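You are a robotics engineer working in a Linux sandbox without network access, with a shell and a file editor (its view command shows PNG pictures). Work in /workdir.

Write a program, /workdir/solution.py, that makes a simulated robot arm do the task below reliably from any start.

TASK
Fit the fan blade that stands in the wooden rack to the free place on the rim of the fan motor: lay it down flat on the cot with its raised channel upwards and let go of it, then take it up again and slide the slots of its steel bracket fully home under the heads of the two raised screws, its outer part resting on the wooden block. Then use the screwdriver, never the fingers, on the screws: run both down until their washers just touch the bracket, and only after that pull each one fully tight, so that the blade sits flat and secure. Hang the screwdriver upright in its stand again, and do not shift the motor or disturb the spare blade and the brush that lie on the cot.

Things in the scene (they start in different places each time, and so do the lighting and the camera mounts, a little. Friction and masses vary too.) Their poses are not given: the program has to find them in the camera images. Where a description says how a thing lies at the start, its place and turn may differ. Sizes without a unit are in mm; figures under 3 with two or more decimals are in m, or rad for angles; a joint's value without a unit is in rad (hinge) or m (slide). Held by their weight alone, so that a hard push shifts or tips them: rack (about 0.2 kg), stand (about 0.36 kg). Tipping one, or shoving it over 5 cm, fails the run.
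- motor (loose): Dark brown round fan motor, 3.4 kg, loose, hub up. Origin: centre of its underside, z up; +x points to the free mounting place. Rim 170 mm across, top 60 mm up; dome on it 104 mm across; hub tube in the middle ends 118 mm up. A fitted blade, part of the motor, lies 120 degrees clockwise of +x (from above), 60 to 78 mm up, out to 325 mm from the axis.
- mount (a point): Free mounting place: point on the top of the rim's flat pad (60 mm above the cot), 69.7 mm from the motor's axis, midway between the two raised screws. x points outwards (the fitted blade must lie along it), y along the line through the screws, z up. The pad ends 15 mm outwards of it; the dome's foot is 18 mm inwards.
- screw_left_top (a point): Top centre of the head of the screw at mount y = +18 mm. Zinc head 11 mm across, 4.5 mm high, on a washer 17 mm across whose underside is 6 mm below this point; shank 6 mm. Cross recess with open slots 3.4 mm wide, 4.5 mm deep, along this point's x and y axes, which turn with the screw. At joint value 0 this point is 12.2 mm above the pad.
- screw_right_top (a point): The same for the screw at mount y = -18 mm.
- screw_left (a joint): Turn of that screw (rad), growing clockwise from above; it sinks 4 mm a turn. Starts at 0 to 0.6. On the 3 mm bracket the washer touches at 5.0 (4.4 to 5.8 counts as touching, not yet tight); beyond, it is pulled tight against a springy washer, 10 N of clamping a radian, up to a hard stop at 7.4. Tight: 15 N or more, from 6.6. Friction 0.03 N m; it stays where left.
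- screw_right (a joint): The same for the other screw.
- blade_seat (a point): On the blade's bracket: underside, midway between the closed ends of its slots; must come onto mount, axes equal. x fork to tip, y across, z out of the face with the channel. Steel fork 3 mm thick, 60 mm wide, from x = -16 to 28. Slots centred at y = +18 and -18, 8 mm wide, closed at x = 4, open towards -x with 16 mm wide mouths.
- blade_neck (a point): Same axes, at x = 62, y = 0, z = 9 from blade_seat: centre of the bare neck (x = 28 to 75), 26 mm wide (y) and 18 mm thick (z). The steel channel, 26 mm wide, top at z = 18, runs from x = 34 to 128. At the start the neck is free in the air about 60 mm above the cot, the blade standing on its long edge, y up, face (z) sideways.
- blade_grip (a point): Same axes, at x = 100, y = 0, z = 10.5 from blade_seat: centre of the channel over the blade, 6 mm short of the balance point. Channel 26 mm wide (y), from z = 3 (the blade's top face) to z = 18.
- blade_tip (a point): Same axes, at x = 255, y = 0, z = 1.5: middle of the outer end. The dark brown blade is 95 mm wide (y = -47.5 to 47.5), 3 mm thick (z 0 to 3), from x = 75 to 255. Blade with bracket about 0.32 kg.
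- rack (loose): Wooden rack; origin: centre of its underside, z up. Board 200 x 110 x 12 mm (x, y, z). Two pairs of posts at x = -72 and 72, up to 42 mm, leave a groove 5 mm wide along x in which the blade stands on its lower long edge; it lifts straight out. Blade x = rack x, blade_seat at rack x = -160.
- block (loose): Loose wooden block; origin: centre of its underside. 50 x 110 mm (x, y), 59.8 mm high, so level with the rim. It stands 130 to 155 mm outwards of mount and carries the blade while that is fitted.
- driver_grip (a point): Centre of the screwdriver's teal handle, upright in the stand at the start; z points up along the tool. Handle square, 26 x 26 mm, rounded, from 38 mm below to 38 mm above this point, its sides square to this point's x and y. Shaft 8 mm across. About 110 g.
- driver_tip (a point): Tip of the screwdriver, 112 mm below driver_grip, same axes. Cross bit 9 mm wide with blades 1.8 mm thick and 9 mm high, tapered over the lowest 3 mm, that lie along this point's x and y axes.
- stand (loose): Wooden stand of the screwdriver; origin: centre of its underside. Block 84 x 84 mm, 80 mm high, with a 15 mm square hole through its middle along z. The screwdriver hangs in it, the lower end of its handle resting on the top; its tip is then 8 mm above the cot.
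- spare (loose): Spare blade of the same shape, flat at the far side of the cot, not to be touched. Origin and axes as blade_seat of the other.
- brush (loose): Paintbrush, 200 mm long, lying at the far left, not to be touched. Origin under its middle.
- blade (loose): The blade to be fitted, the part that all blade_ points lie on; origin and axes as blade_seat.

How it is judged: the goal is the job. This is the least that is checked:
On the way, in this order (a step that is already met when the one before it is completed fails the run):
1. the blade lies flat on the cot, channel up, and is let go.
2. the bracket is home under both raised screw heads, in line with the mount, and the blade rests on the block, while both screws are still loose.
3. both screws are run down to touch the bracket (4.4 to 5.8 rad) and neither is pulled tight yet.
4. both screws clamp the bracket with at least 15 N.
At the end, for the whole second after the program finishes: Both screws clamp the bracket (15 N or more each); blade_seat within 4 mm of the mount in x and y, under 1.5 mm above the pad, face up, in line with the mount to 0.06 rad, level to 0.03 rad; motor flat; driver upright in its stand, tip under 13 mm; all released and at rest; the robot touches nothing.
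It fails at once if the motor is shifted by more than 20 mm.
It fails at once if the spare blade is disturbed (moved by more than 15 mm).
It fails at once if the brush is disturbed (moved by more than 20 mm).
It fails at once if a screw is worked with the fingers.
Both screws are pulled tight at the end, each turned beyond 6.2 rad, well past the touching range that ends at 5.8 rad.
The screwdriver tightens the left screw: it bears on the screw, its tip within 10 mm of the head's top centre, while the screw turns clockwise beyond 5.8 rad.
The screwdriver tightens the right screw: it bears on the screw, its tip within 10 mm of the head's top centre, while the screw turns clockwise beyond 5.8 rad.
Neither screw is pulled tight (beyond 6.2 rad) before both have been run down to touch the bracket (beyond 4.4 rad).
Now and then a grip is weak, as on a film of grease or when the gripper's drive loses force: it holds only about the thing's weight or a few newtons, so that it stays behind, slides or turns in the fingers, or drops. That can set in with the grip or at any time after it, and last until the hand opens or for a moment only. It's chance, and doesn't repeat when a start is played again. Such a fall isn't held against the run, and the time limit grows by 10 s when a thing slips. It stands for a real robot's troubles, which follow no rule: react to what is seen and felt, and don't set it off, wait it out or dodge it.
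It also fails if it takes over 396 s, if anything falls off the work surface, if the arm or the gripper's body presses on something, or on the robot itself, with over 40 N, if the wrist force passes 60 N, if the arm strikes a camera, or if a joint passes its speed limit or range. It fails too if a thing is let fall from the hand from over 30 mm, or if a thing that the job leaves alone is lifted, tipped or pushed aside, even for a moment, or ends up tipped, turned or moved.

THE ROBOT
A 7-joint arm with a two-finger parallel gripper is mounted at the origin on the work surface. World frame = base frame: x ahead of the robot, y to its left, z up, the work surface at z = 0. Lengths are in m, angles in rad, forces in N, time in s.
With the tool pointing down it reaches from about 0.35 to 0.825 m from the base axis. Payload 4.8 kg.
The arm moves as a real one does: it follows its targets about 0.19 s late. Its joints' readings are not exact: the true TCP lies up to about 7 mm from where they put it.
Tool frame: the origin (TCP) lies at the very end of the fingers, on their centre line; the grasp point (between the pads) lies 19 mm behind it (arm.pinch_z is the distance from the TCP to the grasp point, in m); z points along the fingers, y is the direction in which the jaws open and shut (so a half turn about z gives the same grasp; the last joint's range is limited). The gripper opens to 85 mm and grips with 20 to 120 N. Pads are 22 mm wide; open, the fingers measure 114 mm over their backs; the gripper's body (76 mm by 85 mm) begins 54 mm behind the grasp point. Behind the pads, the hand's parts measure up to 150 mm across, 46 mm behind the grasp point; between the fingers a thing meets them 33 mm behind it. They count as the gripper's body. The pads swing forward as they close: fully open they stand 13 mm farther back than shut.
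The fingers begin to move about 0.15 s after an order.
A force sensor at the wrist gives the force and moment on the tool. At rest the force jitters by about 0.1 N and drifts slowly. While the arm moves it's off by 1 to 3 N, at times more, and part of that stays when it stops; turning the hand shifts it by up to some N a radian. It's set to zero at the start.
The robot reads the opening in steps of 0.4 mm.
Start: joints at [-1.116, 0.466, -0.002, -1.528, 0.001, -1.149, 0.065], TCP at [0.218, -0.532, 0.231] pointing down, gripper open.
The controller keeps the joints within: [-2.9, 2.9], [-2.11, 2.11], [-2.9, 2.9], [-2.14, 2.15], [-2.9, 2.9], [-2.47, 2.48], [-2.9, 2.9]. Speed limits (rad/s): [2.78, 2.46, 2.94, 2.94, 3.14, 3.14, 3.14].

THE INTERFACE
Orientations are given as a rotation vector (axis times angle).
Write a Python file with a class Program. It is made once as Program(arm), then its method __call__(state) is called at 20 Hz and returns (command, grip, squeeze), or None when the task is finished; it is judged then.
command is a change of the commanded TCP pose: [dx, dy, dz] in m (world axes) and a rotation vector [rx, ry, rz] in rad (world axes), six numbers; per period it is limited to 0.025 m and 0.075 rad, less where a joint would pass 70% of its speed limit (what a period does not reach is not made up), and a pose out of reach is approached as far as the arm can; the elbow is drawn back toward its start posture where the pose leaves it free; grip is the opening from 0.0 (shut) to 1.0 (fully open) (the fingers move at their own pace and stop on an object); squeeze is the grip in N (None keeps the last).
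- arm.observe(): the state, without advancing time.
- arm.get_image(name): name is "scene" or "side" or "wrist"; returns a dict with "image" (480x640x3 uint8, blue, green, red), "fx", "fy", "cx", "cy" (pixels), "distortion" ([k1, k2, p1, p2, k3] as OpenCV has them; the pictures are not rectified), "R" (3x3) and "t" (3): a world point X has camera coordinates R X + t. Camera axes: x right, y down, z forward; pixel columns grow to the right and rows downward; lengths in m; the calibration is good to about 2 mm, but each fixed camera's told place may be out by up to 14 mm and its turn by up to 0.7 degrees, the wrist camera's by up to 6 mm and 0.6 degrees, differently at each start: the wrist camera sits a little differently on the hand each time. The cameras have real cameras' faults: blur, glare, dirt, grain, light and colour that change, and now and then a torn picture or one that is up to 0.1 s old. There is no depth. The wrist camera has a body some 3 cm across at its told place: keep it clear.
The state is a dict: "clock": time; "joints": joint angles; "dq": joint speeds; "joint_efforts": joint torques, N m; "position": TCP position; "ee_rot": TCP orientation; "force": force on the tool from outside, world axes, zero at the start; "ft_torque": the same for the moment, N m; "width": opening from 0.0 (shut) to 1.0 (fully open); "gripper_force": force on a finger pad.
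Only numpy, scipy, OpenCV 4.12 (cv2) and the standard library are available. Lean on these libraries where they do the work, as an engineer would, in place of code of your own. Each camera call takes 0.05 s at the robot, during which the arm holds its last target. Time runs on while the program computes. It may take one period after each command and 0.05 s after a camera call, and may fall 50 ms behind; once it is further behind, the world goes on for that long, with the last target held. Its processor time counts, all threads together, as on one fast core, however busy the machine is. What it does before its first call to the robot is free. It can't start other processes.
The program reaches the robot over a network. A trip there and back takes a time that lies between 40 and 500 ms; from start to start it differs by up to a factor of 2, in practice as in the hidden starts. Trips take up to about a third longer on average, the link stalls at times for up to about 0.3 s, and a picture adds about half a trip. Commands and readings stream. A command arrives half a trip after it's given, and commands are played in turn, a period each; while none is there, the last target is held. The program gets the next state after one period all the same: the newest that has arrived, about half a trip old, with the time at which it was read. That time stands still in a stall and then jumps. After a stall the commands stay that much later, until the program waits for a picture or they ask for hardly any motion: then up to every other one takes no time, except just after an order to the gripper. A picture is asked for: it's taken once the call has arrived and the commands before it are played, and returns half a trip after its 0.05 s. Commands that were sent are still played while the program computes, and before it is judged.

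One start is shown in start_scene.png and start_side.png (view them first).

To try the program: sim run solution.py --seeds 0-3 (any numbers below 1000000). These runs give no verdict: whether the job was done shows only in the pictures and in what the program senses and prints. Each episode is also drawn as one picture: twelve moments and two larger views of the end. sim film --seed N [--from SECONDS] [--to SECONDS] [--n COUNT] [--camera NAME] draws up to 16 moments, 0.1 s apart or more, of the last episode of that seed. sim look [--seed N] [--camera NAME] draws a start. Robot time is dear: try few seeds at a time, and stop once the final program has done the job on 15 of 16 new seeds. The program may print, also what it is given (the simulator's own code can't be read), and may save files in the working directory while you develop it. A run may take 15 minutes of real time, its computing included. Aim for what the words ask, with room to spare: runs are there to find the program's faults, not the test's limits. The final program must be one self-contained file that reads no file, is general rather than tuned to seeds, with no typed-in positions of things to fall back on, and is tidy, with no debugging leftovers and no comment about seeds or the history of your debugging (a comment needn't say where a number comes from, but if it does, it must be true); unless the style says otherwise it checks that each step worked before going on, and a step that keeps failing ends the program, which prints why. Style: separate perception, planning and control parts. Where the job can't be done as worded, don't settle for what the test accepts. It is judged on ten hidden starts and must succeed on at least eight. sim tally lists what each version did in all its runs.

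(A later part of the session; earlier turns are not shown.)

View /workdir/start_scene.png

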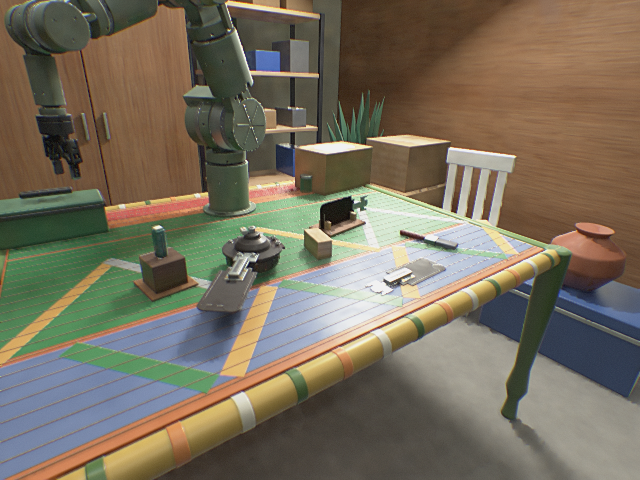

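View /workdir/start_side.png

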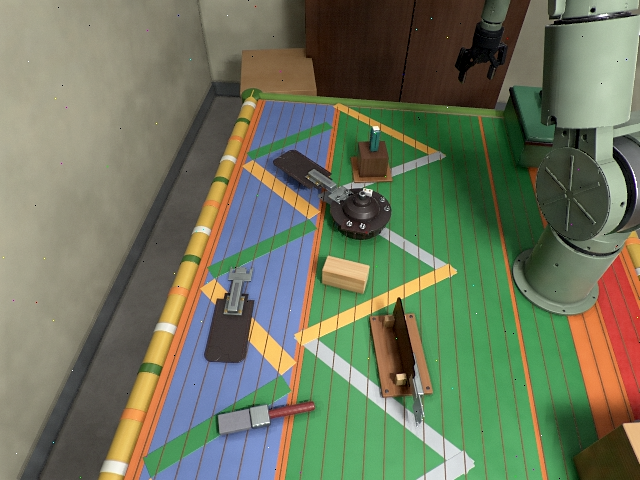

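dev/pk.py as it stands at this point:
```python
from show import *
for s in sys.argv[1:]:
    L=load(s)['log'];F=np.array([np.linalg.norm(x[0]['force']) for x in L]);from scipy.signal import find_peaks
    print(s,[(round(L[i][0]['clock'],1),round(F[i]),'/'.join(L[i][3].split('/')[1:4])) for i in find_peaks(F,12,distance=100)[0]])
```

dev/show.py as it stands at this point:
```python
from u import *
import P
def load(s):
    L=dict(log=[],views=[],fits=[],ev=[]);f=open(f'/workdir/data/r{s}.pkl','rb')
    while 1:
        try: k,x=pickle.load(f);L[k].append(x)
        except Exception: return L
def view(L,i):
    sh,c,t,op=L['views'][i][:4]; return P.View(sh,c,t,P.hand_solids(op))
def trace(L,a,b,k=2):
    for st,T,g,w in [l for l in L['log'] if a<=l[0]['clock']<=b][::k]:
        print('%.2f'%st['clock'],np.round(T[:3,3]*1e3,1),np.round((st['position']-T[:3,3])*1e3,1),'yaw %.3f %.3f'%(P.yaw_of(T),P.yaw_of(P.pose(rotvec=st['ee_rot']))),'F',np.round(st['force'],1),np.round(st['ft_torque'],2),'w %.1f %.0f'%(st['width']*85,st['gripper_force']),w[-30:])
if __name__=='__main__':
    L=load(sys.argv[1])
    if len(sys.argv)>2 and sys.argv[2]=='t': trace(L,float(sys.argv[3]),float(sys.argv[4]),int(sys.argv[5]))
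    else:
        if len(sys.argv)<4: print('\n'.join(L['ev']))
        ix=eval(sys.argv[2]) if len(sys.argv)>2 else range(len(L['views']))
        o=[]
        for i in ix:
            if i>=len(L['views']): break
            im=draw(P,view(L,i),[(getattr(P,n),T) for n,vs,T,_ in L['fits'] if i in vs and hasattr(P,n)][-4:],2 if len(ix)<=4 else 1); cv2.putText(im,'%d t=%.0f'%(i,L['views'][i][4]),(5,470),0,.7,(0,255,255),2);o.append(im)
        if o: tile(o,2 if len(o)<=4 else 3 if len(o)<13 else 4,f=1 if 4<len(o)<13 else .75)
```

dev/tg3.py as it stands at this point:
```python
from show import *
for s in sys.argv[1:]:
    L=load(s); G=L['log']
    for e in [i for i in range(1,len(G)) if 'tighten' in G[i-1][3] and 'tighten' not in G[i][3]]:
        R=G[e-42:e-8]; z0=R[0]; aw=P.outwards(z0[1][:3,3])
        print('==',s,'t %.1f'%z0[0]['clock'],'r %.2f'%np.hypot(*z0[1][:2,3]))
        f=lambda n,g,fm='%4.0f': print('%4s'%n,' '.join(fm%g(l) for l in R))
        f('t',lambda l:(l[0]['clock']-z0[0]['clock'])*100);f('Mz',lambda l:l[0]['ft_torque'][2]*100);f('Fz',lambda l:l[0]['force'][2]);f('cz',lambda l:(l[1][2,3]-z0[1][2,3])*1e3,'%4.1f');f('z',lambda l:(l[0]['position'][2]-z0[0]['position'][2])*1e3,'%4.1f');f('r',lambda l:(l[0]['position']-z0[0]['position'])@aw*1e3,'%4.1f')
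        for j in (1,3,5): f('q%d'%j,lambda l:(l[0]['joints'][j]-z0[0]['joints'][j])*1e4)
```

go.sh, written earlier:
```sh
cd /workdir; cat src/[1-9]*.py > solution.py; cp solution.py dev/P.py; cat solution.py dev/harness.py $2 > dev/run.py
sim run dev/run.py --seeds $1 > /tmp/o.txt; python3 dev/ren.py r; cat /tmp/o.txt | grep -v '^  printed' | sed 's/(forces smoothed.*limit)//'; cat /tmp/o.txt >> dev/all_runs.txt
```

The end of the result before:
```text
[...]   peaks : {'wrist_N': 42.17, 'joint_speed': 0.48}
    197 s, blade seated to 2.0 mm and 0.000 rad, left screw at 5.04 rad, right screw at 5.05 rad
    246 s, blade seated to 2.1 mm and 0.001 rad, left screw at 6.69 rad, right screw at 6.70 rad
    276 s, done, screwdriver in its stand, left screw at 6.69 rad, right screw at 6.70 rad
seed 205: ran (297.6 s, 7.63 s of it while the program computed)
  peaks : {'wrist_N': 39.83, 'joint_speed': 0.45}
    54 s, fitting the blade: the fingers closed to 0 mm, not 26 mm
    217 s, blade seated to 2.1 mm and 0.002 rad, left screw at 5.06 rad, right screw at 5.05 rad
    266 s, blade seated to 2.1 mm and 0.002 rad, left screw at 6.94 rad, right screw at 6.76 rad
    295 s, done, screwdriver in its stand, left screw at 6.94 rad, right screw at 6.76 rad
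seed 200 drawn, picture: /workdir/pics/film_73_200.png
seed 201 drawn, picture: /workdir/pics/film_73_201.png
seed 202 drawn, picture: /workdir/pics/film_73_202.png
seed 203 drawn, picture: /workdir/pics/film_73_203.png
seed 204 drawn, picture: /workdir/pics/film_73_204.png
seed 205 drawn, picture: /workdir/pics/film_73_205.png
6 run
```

```bash
cd /workdir && sim film --seed 205 --from 50.5 --to 55 --n 12 --camera wrist; sim run solution.py --seeds 206-210 2>&1 | tee -a dev/val.txt | grep -v "printed:" | sed 's/(forces smoothed.*limit)//'
```

```text
picture: /workdir/pics/part_2_205.png
seed 206: ran (266.44 s, 4.96 s of it while the program computed)
  peaks : {'wrist_N': 45.73, 'joint_speed': 0.45}
    189 s, blade seated to 2.2 mm and 0.005 rad, left screw at 5.06 rad, right screw at 5.06 rad
    235 s, blade seated to 2.1 mm and 0.005 rad, left screw at 6.88 rad, right screw at 6.86 rad
    264 s, done, screwdriver in its stand, left screw at 6.88 rad, right screw at 6.86 rad
seed 207: ran (282.57 s, 5.47 s of it while the program computed)
  peaks : {'wrist_N': 43.23, 'joint_speed': 0.49}
    201 s, blade seated to 1.5 mm and 0.005 rad, left screw at 5.05 rad, right screw at 5.06 rad
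    249 s, blade seated to 1.9 mm and 0.003 rad, left screw at 6.68 rad, right screw at 6.84 rad
    280 s, done, screwdriver in its stand, left screw at 6.68 rad, right screw at 6.84 rad
seed 208: ran (330.13 s, 10.07 s of it while the program computed)
  peaks : {'wrist_N': 54.96, 'joint_speed': 0.45}
    51 s, fitting the blade: it slipped out of the fingers
    71 s, fitting the blade: it slipped out of the fingers
    231 s, blade seated to 2.2 mm and 0.006 rad, left screw at 5.07 rad, right screw at 5.04 rad
    299 s, blade seated to 2.3 mm and 0.006 rad, left screw at 6.73 rad, right screw at 6.71 rad
    328 s, done, screwdriver in its stand, left screw at 6.73 rad, right screw at 6.71 rad
seed 209: ran (283.1 s, 5.4 s of it while the program computed)
  peaks : {'wrist_N': 43.98, 'joint_speed': 0.46}
    202 s, blade seated to 1.3 mm and 0.000 rad, left screw at 5.04 rad, right screw at 5.05 rad
    250 s, blade seated to 1.2 mm and 0.000 rad, left screw at 6.78 rad, right screw at 6.86 rad
    281 s, done, screwdriver in its stand, left screw at 6.78 rad, right screw at 6.86 rad
seed 210: ran (356.92 s, 7.92 s of it while the program computed)
  peaks : {'wrist_N': 44.49, 'joint_speed': 0.46}
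    58 s, fitting the blade: it slipped out of the fingers
    130 s, driving the screws: it slides in the fingers
    275 s, blade seated to 0.7 mm and 0.008 rad, left screw at 5.06 rad, right screw at 5.06 rad
    324 s, blade seated to 0.5 mm and 0.008 rad, left screw at 6.82 rad, right screw at 6.88 rad
    354 s, done, screwdriver in its stand, left screw at 6.82 rad, right screw at 6.88 rad
seed 206 drawn, picture: /workdir/pics/film_78_206.png
seed 207 drawn, picture: /workdir/pics/film_78_207.png
seed 208 drawn, picture: /workdir/pics/film_78_208.png
seed 209 drawn, picture: /workdir/pics/film_78_209.png
seed 210 drawn, picture: /workdir/pics/film_78_210.png
5 run
```

View /workdir/pics/part_2_205.png

```bash
cd /workdir && sim film --seed 208 --from 47.5 --to 52 --n 16 --camera wrist; sim film --seed 208 --from 67.5 --to 72 --n 16 --camera wrist; sim film --seed 210 --from 115 --to 131 --n 16 --camera wrist; sim tally | tail -4
```

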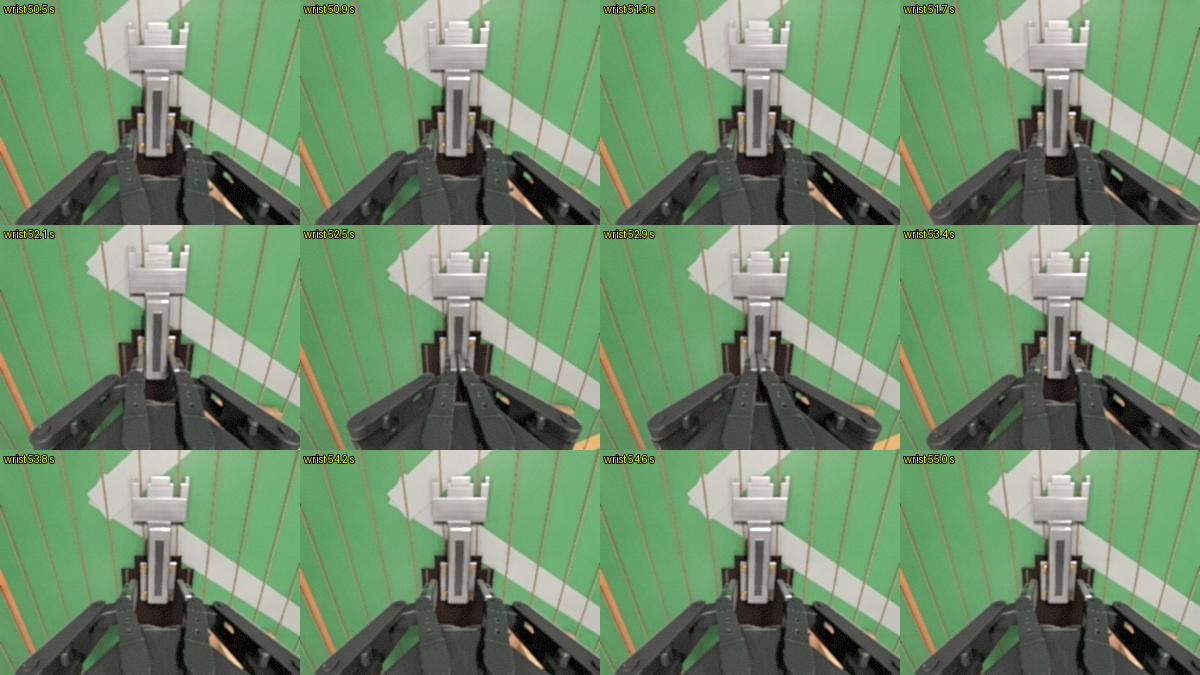

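```text
picture: /workdir/pics/part_3_208.png
picture: /workdir/pics/part_4_208.png
picture: /workdir/pics/part_5_210.png
version 22, dev/run.py: 4 runs, on seeds 9,11-13; peak wrist force 42 N, highest fall 1 mm, largest shift of a thing to be left alone 2 mm
version 23, solution.py: 6 runs, on seeds 100-105; peak wrist force 47 N, highest fall 1 mm, largest shift of a thing to be left alone 2 mm
version 24, dev/run.py: 3 runs, on seeds 101-103; peak wrist force 49 N, highest fall 1 mm, largest shift of a thing to be left alone 2 mm
version 25, solution.py as it stands: 11 runs, on seeds 200-210; peak wrist force 55 N, highest fall 77 mm, largest shift of a thing to be left alone 1 mm
```

View /workdir/pics/part_3_208.png

View /workdir/pics/part_4_208.png

View /workdir/pics/part_5_210.png

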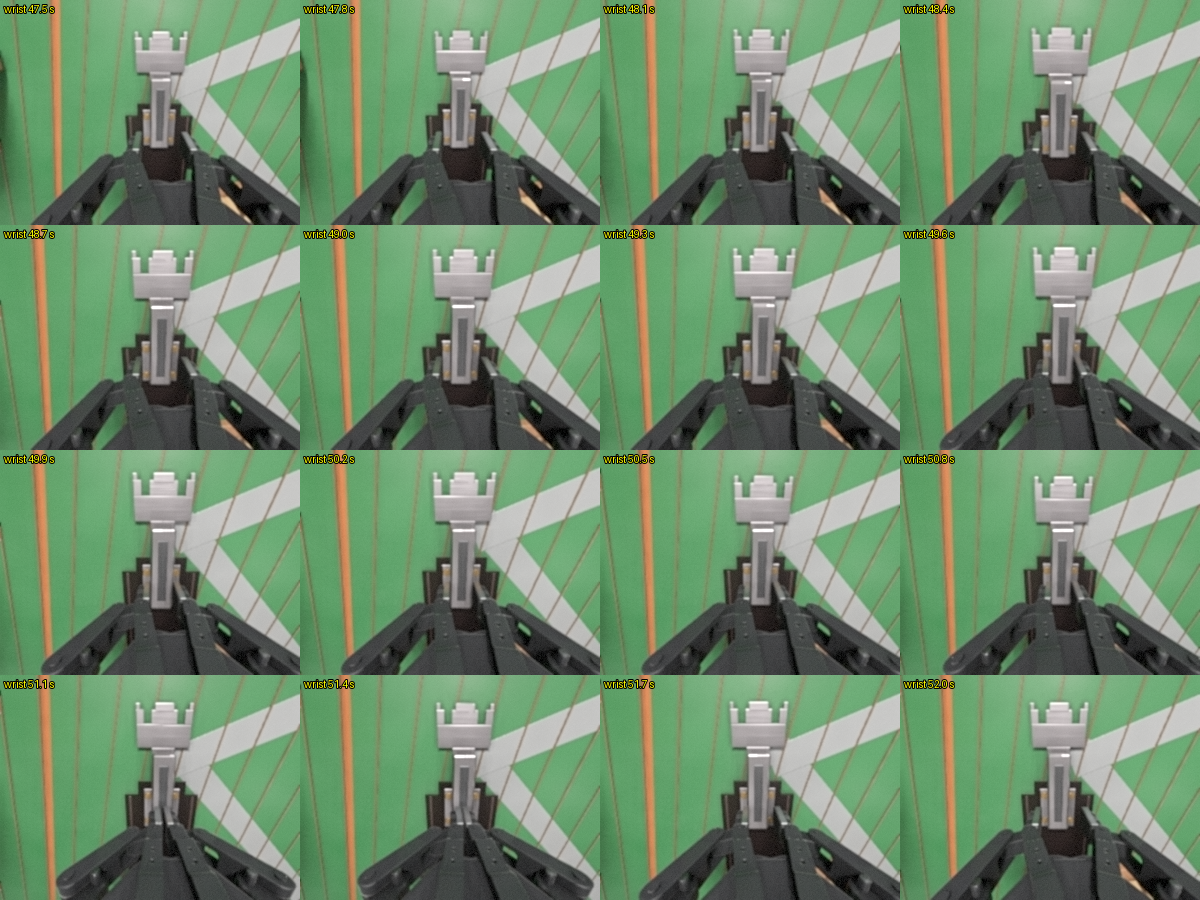

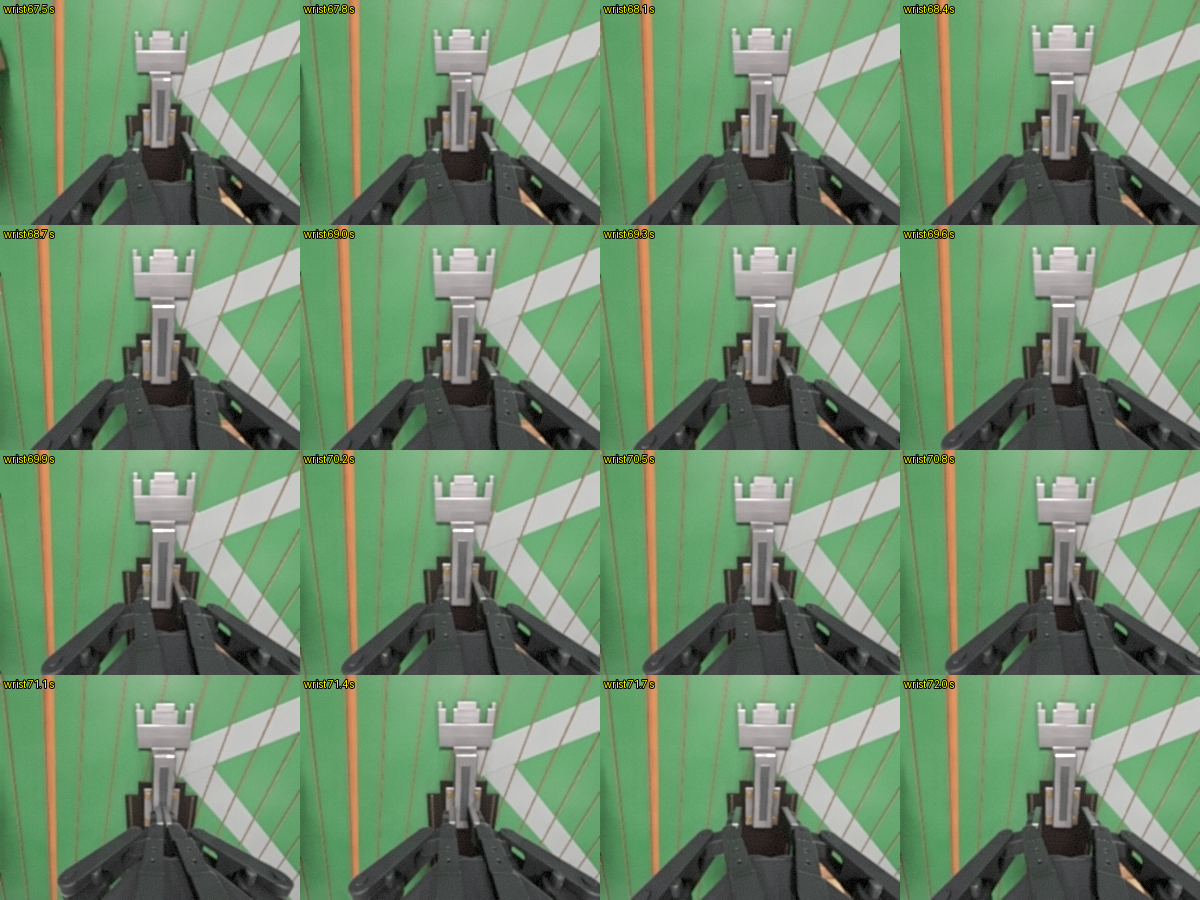

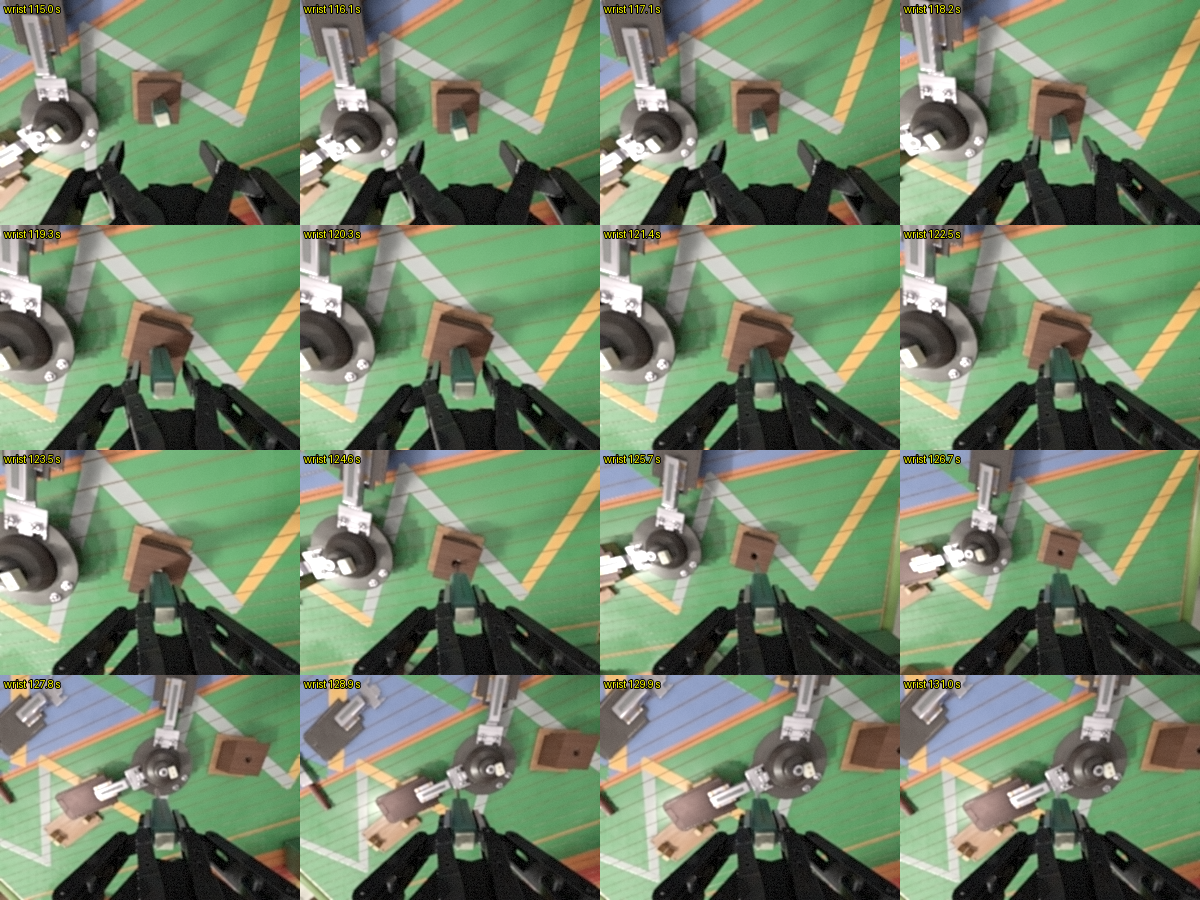

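```bash
cd /workdir && sim film --seed 210 --from 54.5 --to 59 --n 16 --camera wrist; cp solution.py dev/v25.py; bash dev/go.sh 208,210 2>&1 | tail -22; cd dev; python3 pk.py 208 210; for s in 208 210; do python3 show.py $s 'range(0)' | grep -E "held|straddle|offer" | cut -c1-150; echo; done;  python3 tg3.py 208 | grep -E "==|Mz|Fz| r " | cut -c1-180; ls -t ../pics/part* | head -1
```

View /workdir/pics/part_6_210.png

```text
picture: /workdir/pics/part_6_210.png
seed 208: ran (267.37 s, 4.92 s of it while the program computed)
  peaks : {'wrist_N': 41.17, 'joint_speed': 0.45}
    /workdir/data/tmp_440976160466.pkl
    190 s, blade seated to 2.2 mm and 0.003 rad, left screw at 5.04 rad, right screw at 5.06 rad
    236 s, blade seated to 2.5 mm and 0.003 rad, left screw at 6.75 rad, right screw at 6.78 rad
    265 s, done, screwdriver in its stand, left screw at 6.75 rad, right screw at 6.78 rad
    lag 0.57
seed 210: ran (333.57 s, 5.65 s of it while the program computed)
  peaks : {'wrist_N': 44.55, 'joint_speed': 0.46}
    /workdir/data/tmp_440976128634.pkl
    106 s, driving the screws: it slides in the fingers
    252 s, blade seated to 0.8 mm and 0.007 rad, left screw at 5.04 rad, right screw at 5.07 rad
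    300 s, blade seated to 0.7 mm and 0.007 rad, left screw at 6.95 rad, right screw at 6.90 rad
    331 s, done, screwdriver in its stand, left screw at 6.95 rad, right screw at 6.90 rad
    lag 0.85
seed 208 drawn, picture: /workdir/pics/film_80_208.png
seed 210 drawn, picture: /workdir/pics/film_80_210.png
2 run
208 [(49.5, 23, 'fit_blade/take_blade/pick'), (206.2, 42, 'drive_screws/work/tighten'), (227.4, 40, 'drive_screws/work/tighten'), (258.0, 13, 'put_driver_away/hang_driver/open')]
210 [(55.0, 17, 'fit_blade/take_blade/pick'), (72.6, 18, 'fit_blade/offer_blade/ease_off'), (134.1, 15, 'recover_driver/hang_driver/open'), (146.6, 14, 'drive_screws/take_driver/grasp_driver'), (162.1, 13, 'drive_screws/gauge_height/move'), (264.4, 18, 'drive_screws/work/tighten'), (269.4, 45, 'drive_screws/work/tighten'), (291.8, 44, 'drive_screws/work/tighten'), (323.9, 23, 'put_driver_away/hang_driver/open')]
29.3 held BLADE v5 sup 0.64  [-0.03  0.15 -0.83] [-0.07 -8.6  -1.19] tip [105.07 114.33  27.36]
44.3 straddle_channel fit BLADE v[6] sup 0.76 d [-1.83  4.51 -0.02] [0.34 0.58 4.55] at [234.19 518.81  -0.75]
46.6 straddle_channel fit BLADE v[7] sup 0.75 d [ 0.78 -0.69  0.42] [0.48 0.26 0.4 ] at [233.67 517.9   -0.32]
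56.8 held BLADE v8 sup 0.71  [-0.66 -0.07 -0.44] [ 0.05 -0.13 -0.07] tip [104.64  -0.06 119.44]
56.8 offer_blade fit BLADE v[8] sup 0.74 d [-0.72 -0.04 -0.66] [ 0.26  1.09 -1.88] at [613.61 -52.96 119.18]
59.1 held BLADE v9 sup 0.72  [-0.09 -0.03  0.18] [ 0.22  2.06 -0.11] tip [105.03  -0.04 119.59]
59.1 offer_blade fit BLADE v[9] sup 0.72 d [-0.11 -0.03  0.35] [ 0.64  7.36 -0.52] at [606.93 -61.22  65.68]
96.9 held DRIVER v13 sup 0.71  [-0.47  0.14  0.14] [-0.16  0.1   4.46] tip [ -1.01  -0.12 107.42]
107.4 held DRIVER v14 sup 0.74  [ 0.05  0.14 -0.09] [ 0.23  0.35 -5.74] tip [ -0.99  -0.28 107.51]
127.1 held DRIVER v15 sup 0.81  [ 0.13  0.14 -0.19] [-0.49 -0.94 -4.46] tip [ -0.77  -0.2  107.62]
145.8 held DRIVER v16 sup 0.76  [ 0.05  0.1  -0.04] [ 0.56  0.7  -4.49] tip [ -1.04  -0.29 107.46]
148.1 held DRIVER v17 sup 0.76  [ 0.15  0.1  -0.07] [ 0.33 -1.19 -5.88] tip [ -0.72  -0.26 107.49]
167.7 held DRIVER v18 sup 0.87  [ 0.11  0.13 -0.18] [-0.43 -0.58 -3.54] tip [ -0.83  -0.21 107.6 ]
186.6 held DRIVER v19 sup 0.73  [ 0.08  0.11 -0.08] [ 0.45 -0.81 -6.23] tip [ -0.84  -0.29 107.5 ]
192.4 held DRIVER v21 sup 0.75  [ 0.02  0.14 -0.06] [ 0.35  0.13 -5.34] tip [ -1.    -0.3  107.48]
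211.5 held DRIVER v22 sup 0.74  [ 0.04  0.11 -0.07] [ 0.33  0.54 -5.29] tip [ -1.02  -0.27 107.49]
213.7 held DRIVER v23 sup 0.76  [ 0.09  0.1  -0.06] [ 0.47 -0.25 -5.28] tip [ -0.89  -0.28 107.48]
232.7 held DRIVER v24 sup 0.77  [ 0.08  0.08 -0.06] [ 0.15 -0.97 -3.99] tip [ -0.81  -0.22 107.48]
240.2 held DRIVER v26 sup 0.65  [ 0.13 -0.11 -0.06] [-0.58 -0.44 -5.7 ] tip [ -0.83   0.05 107.48]
242.5 held DRIVER v27 sup 0.71  [-0.07 -0.01  0.03] [-0.17 -1.53  2.37] tip [ -0.73   0.08 107.45]

32.9 held BLADE v5 sup 0.73  [-0.39  0.18  0.01] [-0.22 -0.7  -2.01] tip [106.31 113.49  27.34]
48.5 straddle_channel fit BLADE v[6] sup 0.73 d [-0.17  0.38 -0.15] [-0.03  1.47 12.92] at [208.58 532.91  -0.58]
51.2 straddle_channel fit BLADE v[7] sup 0.72 d [ 1.21 -0.2   0.74] [ 0.41 -0.25 -0.11] at [208.57 531.68   0.16]
62.1 held BLADE v8 sup 0.68  [-0.95 -0.48 -0.18] [0.01 2.46 3.14] tip [105.23  -0.48 119.18]
62.1 offer_blade fit BLADE v[8] sup 0.70 d [-1.09 -0.45 -0.2 ] [0.31 5.08 0.54] at [489.14  11.65 119.67]
64.8 held BLADE v9 sup 0.69  [-0.06  0.05  0.24] [ 0.1   2.65 -0.59] tip [105.41  -0.39 119.49]
64.8 offer_blade fit BLADE v[9] sup 0.70 d [-0.04  0.02  0.61] [ 0.24 11.83 -0.12] at [484.26   0.57  67.33]
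106.3 held DRIVER v13 sup 0.78 MOVED [-4.52  0.19 -3.64] [  0.2  -16.68   0.13] tip [ -0.71  -0.22 110.14]
113.2 held DRIVER v14 sup 0.75  [-0.03 -0.01  0.02] [-0.08 -0.97 -1.22] tip [ -0.64  -0.2  110.11]
115.9 held DRIVER v15 sup 0.76  [-0.02 -0.03 -0.05] [-0.64 -0.22 -1.92] tip [ -0.64  -0.1  110.16]
154.9 held DRIVER v18 sup 0.70  [-0.79  0.22  0.42] [-0.11 -2.72  5.38] tip [ -0.57  -0.21 107.49]
165.2 held DRIVER v19 sup 0.81  [-0.05  0.1   0.07] [-0.26 -3.   -1.58] tip [ -0.28  -0.28 107.41]
185.5 held DRIVER v20 sup 0.79  [-0.07  0.01  0.03] [-0.61 -3.25  1.18] tip [ -0.28  -0.16 107.46]
204.8 held DRIVER v21 sup 0.81  [-0.07  0.12  0.01] [-0.61 -2.84 -1.64] tip [ -0.32  -0.26 107.48]
207.7 held DRIVER v22 sup 0.84  [-0.03  0.12 -0.02] [ 0.13 -1.73 -1.14] tip [ -0.4   -0.35 107.51]
228.3 held DRIVER v23 sup 0.75  [-0.07 -0.02  0.03] [ 0.02 -2.67  0.92] tip [ -0.34  -0.19 107.46]
248.1 held DRIVER v24 sup 0.82  [-0.07  0.16  0.03] [ 0.27 -2.15 -2.05] tip [ -0.4   -0.4  107.46]
254.8 held DRIVER v26 sup 0.80  [-0.07  0.12  0.01] [-0.4  -2.69 -1.55] tip [ -0.34  -0.29 107.48]
274.4 held DRIVER v27 sup 0.81  [-0.07  0.1  -0.01] [-0.61 -2.53 -1.09] tip [ -0.35  -0.24 107.5 ]
277.1 held DRIVER v28 sup 0.80  [-0.07  0.15  0.02] [ 0.26 -2.07 -2.88] tip [ -0.4   -0.39 107.46]
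296.7 held DRIVER v29 sup 0.81  [-0.07  0.14  0.01] [ 0.15 -2.12 -3.4 ] tip [ -0.4   -0.37 107.48]
304.6 held DRIVER v31 sup 0.68  [-0.16  0.05  0.09] [-0.66 -3.    0.57] tip [ -0.39  -0.19 107.4 ]
307.4 held DRIVER v32 sup 0.69  [-0.08  0.04 -0.07] [-0.93 -0.48 -1.56] tip [ -0.42  -0.13 107.47]

== 208 t 205.4 r 0.59
  Mz   17   15   18   21   17   14   14   23   24   23   25   21   27   21   31   31   30   32   35   33   -1   -0   -0   -2    0   -2   -4   -2    3   -1    1    1   -1    0
  Fz   31   32   34   35   37   38   38   39   40   41   41   40   40   40   42   41   41   42   42   40   39   38   39   36   33   25   17   12    8    4   -0   -1   -1   -2
   r  0.0 -0.0  0.0 -0.0  0.0 -0.0 -0.0 -0.1 -0.1 -0.2 -0.3 -0.4 -0.6 -0.8 -0.9 -1.0 -1.1 -1.2 -1.3 -1.6 -1.9 -2.2 -2.4 -2.6 -2.7 -2.7 -2.6 -2.5 -2.4 -2.3 -2.3 -2.4 -2.6 -2.7
== 208 t 226.6 r 0.63
  Mz   17   19   13   19   19   17   20   15   15   25   19   26   25   12   27   12   30   32   23   29    3   -0   -2   -3   -3   -4   -4   -4   -1    0    1   -0    0   -0
  Fz   31   33   33   36   37   38   38   39   38   39   38   39   38   39   39   39   39   40   39   39   35   33   31   32   32   23   23   23    8    6    1   -1   -2   -2
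   r  0.0  0.0  0.0  0.0  0.1  0.0  0.0 -0.0 -0.1 -0.1 -0.3 -0.4 -0.5 -0.7 -0.8 -0.9 -1.1 -1.2 -1.3 -1.4 -1.6 -1.3 -1.2 -0.9 -1.1 -1.3 -1.3 -1.3 -2.2 -2.1 -2.1 -2.2 -2.4 -2.5
../pics/part_6_210.png
```

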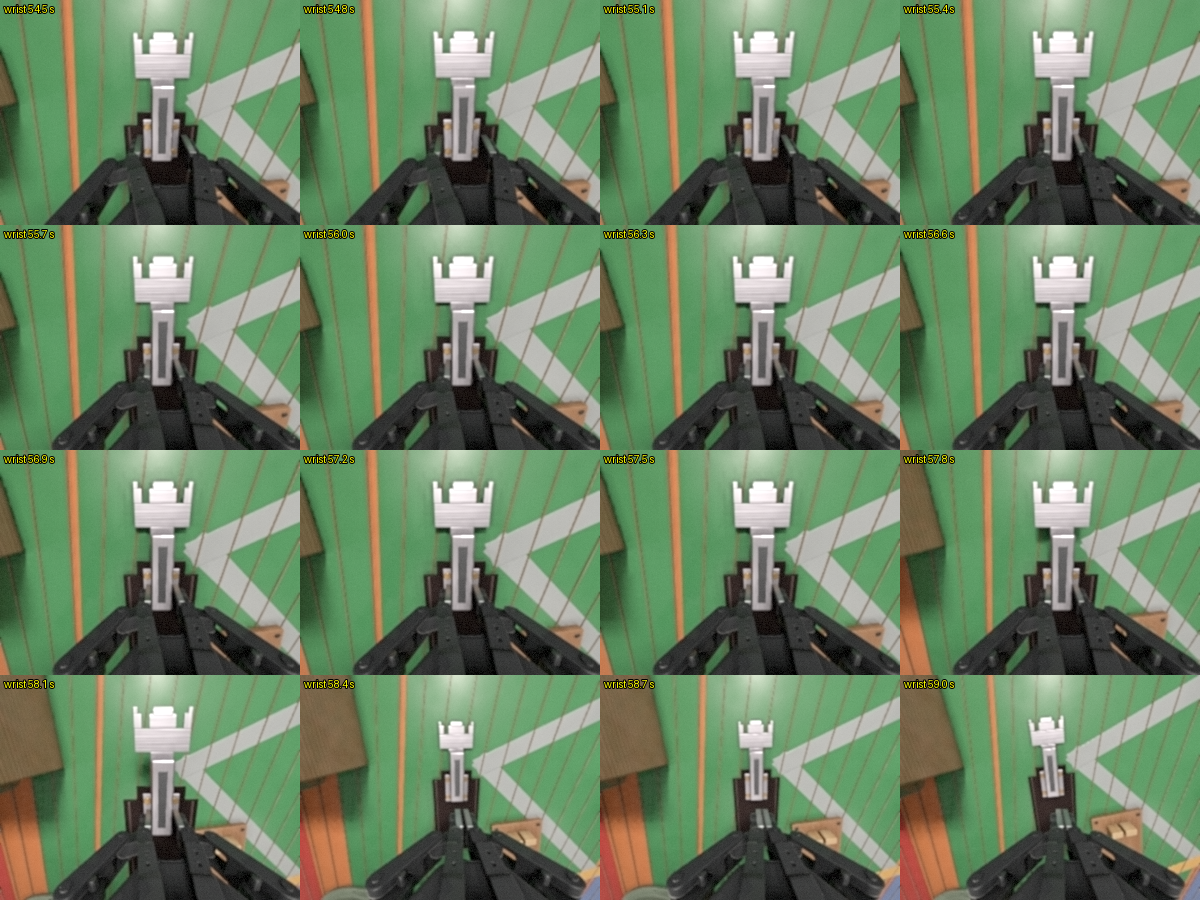

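```bash
cd /workdir/dev; python3 show.py 210 'range(0)' | grep -E "STAND|HUNG" | cut -c1-160; python3 show.py 210 t 93 99 6 | cut -c1-170; python3 show.py 210 '[11,12,13,17]' x
```

View /workdir/pics/a.png

```text
13.4 choose STAND 0.77 [ 437.44 -308.21   -3.27] yaw -2.032 tilt 0.00
92.4 inspect_stand fit STAND v[11, 12] sup 0.82 d [ 0.26 -1.64  2.3 ] [ 1.61 -2.97 -0.55] at [ 436.94 -309.79   -0.98]
92.4 see_hung_driver fit HUNG_DRIVER v[11, 12] sup 0.82 d [ 0.1  -0.01  0.4 ] [-0.7  -1.91 -0.94] at [ 435.95 -309.54  118.83]
115.9 hang_driver fit STAND v[15] sup 0.88 d [ 0.23 -0.2  -0.21] [ 0.17 -0.6  -0.88] at [ 437.06 -310.07   -1.18]
141.3 inspect_stand fit STAND v[16, 17] sup 0.83 d [-0.15  0.23  0.37] [ 0.82 -1.7   0.8 ] at [ 437.02 -309.8    -0.81]
141.3 see_hung_driver fit HUNG_DRIVER v[16, 17] sup 0.79 d [0.12 0.03 0.47] [-0.13 -2.96 -0.79] at [ 438.25 -310.31  119.19]
307.4 hang_driver fit STAND v[32] sup 0.89 d [ 0.15 -0.24 -0.28] [ 0.05 -0.5  -0.35] at [ 437.05 -310.08   -1.09]
331.2 inspect_stand fit STAND v[33, 34] sup 0.88 d [-0.1   0.26  0.32] [ 0.54 -0.51 -0.8 ] at [ 437.08 -309.8    -0.78]
331.2 see_hung_driver fit HUNG_DRIVER v[33, 34] sup 0.77 d [0.21 0.06 0.57] [-0.02 -2.56  5.4 ] at [ 437.39 -310.25  119.15]
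93.47 [ 437.1 -308.3  176.7] [ 0.1 -0.4  0.8] yaw -0.461 -0.462 F [-0.1  0.2  0.2] [0.   0.   0.01] w 85.2 0 e_screws/take_driver/move/step
93.78 [ 437.  -308.3  173.2] [ 0.2 -0.4  4.2] yaw -0.446 -0.461 F [-0.1  0.2  0.3] [ 0.01 -0.   -0.01] w 85.2 0 e_screws/take_driver/move/step
94.08 [ 436.8 -308.6  160.1] [ 0.4 -0.1 17.3] yaw -0.390 -0.461 F [-0.1 -0.3  0.2] [ 0.02 -0.    0.01] w 79.4 0 e_screws/take_driver/move/step
94.38 [ 436.5 -309.   142.3] [ 1.   0.3 35. ] yaw -0.313 -0.456 F [-0.2  0.1  0.6] [0.02 0.   0.02] w 49.9 0 e_screws/take_driver/move/step
94.61 [ 436.2 -309.3  125.1] [ 4.9 -2.  49.7] yaw -0.239 -0.429 F [-0.3 -0.2  0.1] [-0.   -0.01  0.  ] w 49.9 0 e_screws/take_driver/move/step
94.97 [ 436.  -309.5  115.3] [ 0.9  0.2 35.9] yaw -0.196 -0.350 F [ 0.  -0.   0.5] [0.02 0.01 0.01] w 49.9 0 e_screws/take_driver/move/step
95.18 [ 436.  -309.5  113.8] [ 0.6 -0.  25.3] yaw -0.190 -0.296 F [0.3 0.3 0.6] [ 0.01  0.   -0.  ] w 49.9 0 e_screws/take_driver/move/step
95.55 [ 436.  -309.5  113.8] [-0.1 -0.1  6.3] yaw -0.190 -0.217 F [-0.4 -0.3  0.7] [0.02 0.01 0.01] w 49.9 0 e_driver/move/settle/wait/step
95.82 [ 436.  -309.5  113.8] [ 0.1 -0.4  1.3] yaw -0.190 -0.193 F [-0.3 -0.3  0.5] [-0.  0. -0.] w 49.9 0 e_driver/move/settle/wait/step
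96.16 [ 436.  -309.5  113.8] [-0.3 -1.1  0.6] yaw -0.190 -0.188 F [-0.4  0.3 -0.2] [0.01 0.01 0.01] w 49.9 0 e_driver/move/settle/wait/step
96.48 [ 436.  -309.5  113.8] [-1.5 -0.4 -0.1] yaw -0.190 -0.189 F [-0.2  0.3  0.3] [ 0.03  0.02 -0.02] w 49.9 0 e_driver/move/settle/wait/step
96.74 [ 436.  -309.5  113.8] [-1.6  0.5 -0.3] yaw -0.190 -0.189 F [-0.   0.4  0.8] [0.03 0.01 0.  ] w 49.9 0 e_driver/move/settle/wait/step
97.08 [ 436.  -309.5  113.8] [-0.3 -0.2  0.3] yaw -0.190 -0.190 F [-0.1 -0.1  0.4] [ 0.01 -0.    0.01] w 49.9 0 er/grasp_driver/pick/wait/step
97.38 [ 436.  -309.5  113.8] [ 0.3 -0.5  0.6] yaw -0.190 -0.190 F [-0.4 -0.1  0.1] [0.01 0.01 0.02] w 49.9 0 er/grasp_driver/pick/wait/step
97.66 [ 436.  -309.5  117.8] [ 0.5 -0.7 -3.3] yaw -0.190 -0.190 F [-0.6 -0.2  0.1] [0.01 0.   0.02] w 49.9 0 er/grasp_driver/pick/move/step
97.96 [ 436.  -309.5  121.8] [ 0.6 -0.8 -7.3] yaw -0.190 -0.190 F [-0.5 -0.4  0.2] [-0.03 -0.01  0.01] w 25.5 23 er/grasp_driver/pick/move/step
98.26 [ 436.  -309.5  121.8] [ 0.  -0.3 -7.1] yaw -0.190 -0.190 F [-0.7  0.1 -1.1] [0.   0.01 0.02] w 25.5 23 p_driver/pick/settle/wait/step
98.58 [ 436.  -309.5  121.8] [-0.9  0.2 -3.9] yaw -0.190 -0.190 F [-0.3 -0.2 -0.9] [ 0.02 -0.01  0.  ] w 25.5 23 p_driver/pick/settle/wait/step
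98.88 [ 436.  -309.5  121.8] [ 0.3 -0.5  1.1] yaw -0.190 -0.190 F [-0.2 -0.3 -0.9] [ 0.01  0.   -0.  ] w 25.5 30 p_driver/pick/settle/wait/step
```

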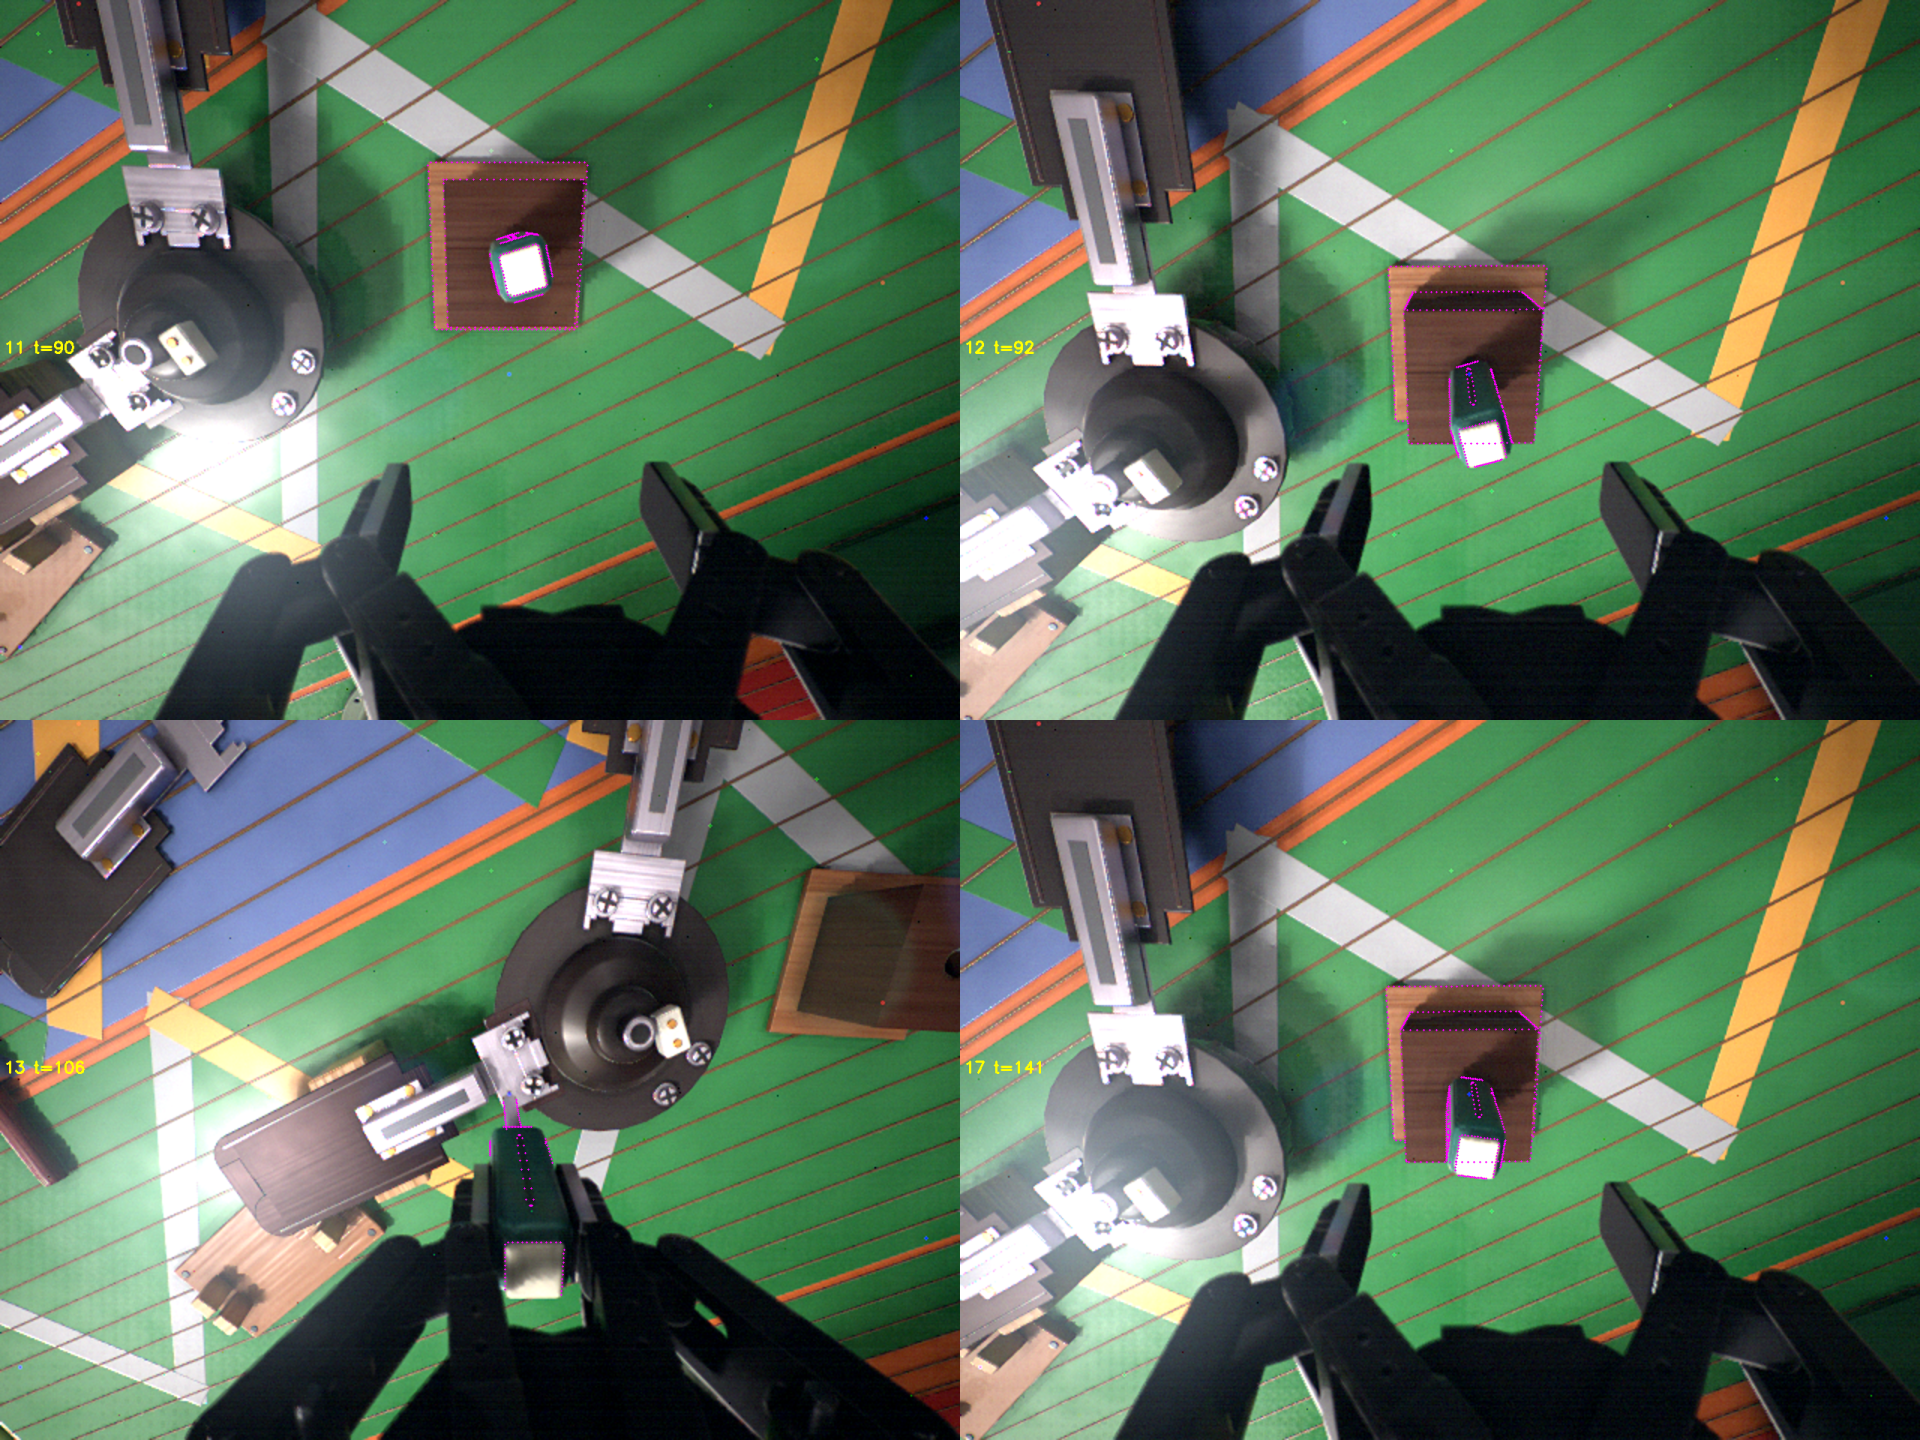

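```bash
cd /workdir/dev; cat > hd2.py <<'E'
from show import *
for s in '9 11 12 13 101 102 103 208 210'.split():
    L=load(s);G=L['log']
    i0=next(i for i,l in enumerate(G) if 'grasp_driver' in l[3]); i1=next(i for i in range(i0,len(G)) if G[i][0]['gripper_force']>10)
    drv=next(T for n,v,T,_ in L['fits'] if n=='HUNG_DRIVER'); vi=next(v[0] for n,v,T,_ in L['fits'] if n=='DRIVER'); v=view(L,vi)
    o=[]
    for p in (G[i0][1][:3,3],G[i0][0]['position'],G[i1][0]['position']):
        h=P.pointing_down(P.apply(P.inv(drv),p)*[1,0,1],0); f,m=P.track_held(P.DRIVER,v,h)
        o.append('x %5.2f sup %.2f %s tip %s'%(h[0,3]*1e3,f.support,'MOVED' if m else '     ',(P.origin(P.inv(v.tool)@f.pose@P.TIP_ON_DRIVER)*1e3).round(1)))
    print(s,' | '.join(o))
E
python3 hd2.py
```

```text
9 x -0.02 sup 0.65       tip [ -0.5  -0.3 106.6] | x  0.48 sup 0.65       tip [ -0.7  -0.3 107.3] | x  0.94 sup 0.65       tip [ -0.8  -0.3 107.6]
11 x -0.01 sup 0.72 MOVED tip [ -0.    0.1 113.3] | x  0.73 sup 0.63       tip [  0.6  -0.  108.6] | x  0.03 sup 0.64       tip [  0.9  -0.  108. ]
12 x -0.00 sup 0.72       tip [ -1.   -0.4 106.8] | x  0.26 sup 0.73       tip [ -1.2  -0.4 107.3] | x  0.37 sup 0.73       tip [ -1.2  -0.4 107.5]
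13 x -0.02 sup 0.70       tip [  1.   -0.  106.8] | x -0.14 sup 0.66       tip [  0.7  -0.  107.6] | x -1.37 sup 0.69       tip [  1.3  -0.1 106.1]
101 x -0.00 sup 0.70       tip [ -0.3   0.1 107.2] | x  0.33 sup 0.71       tip [ -0.5   0.1 108.1] | x  0.38 sup 0.71       tip [ -0.5   0.1 107.9]
102 x -0.00 sup 0.62       tip [ -0.2   0.2 106.7] | x  0.41 sup 0.61       tip [ -0.5   0.2 107.5] | x  0.39 sup 0.62       tip [ -0.3   0.2 107.2]
103 x -0.01 sup 0.69       tip [ -0.5  -0.2 107.2] | x  0.01 sup 0.69       tip [ -0.4  -0.2 107.1] | x  0.47 sup 0.70       tip [ -0.7  -0.1 108.1]
208 x -0.00 sup 0.68       tip [ -0.9  -0.2 106.8] | x  0.52 sup 0.71       tip [ -1.   -0.1 107.4] | x  0.93 sup 0.71       tip [ -1.1  -0.1 107.7]
210 x -0.02 sup 0.72       tip [ -0.6  -0.3 106.7] | x -1.94 sup 0.78 MOVED tip [ -0.7  -0.2 110.1] | x  0.70 sup 0.74       tip [ -0.9  -0.3 107.5]
```

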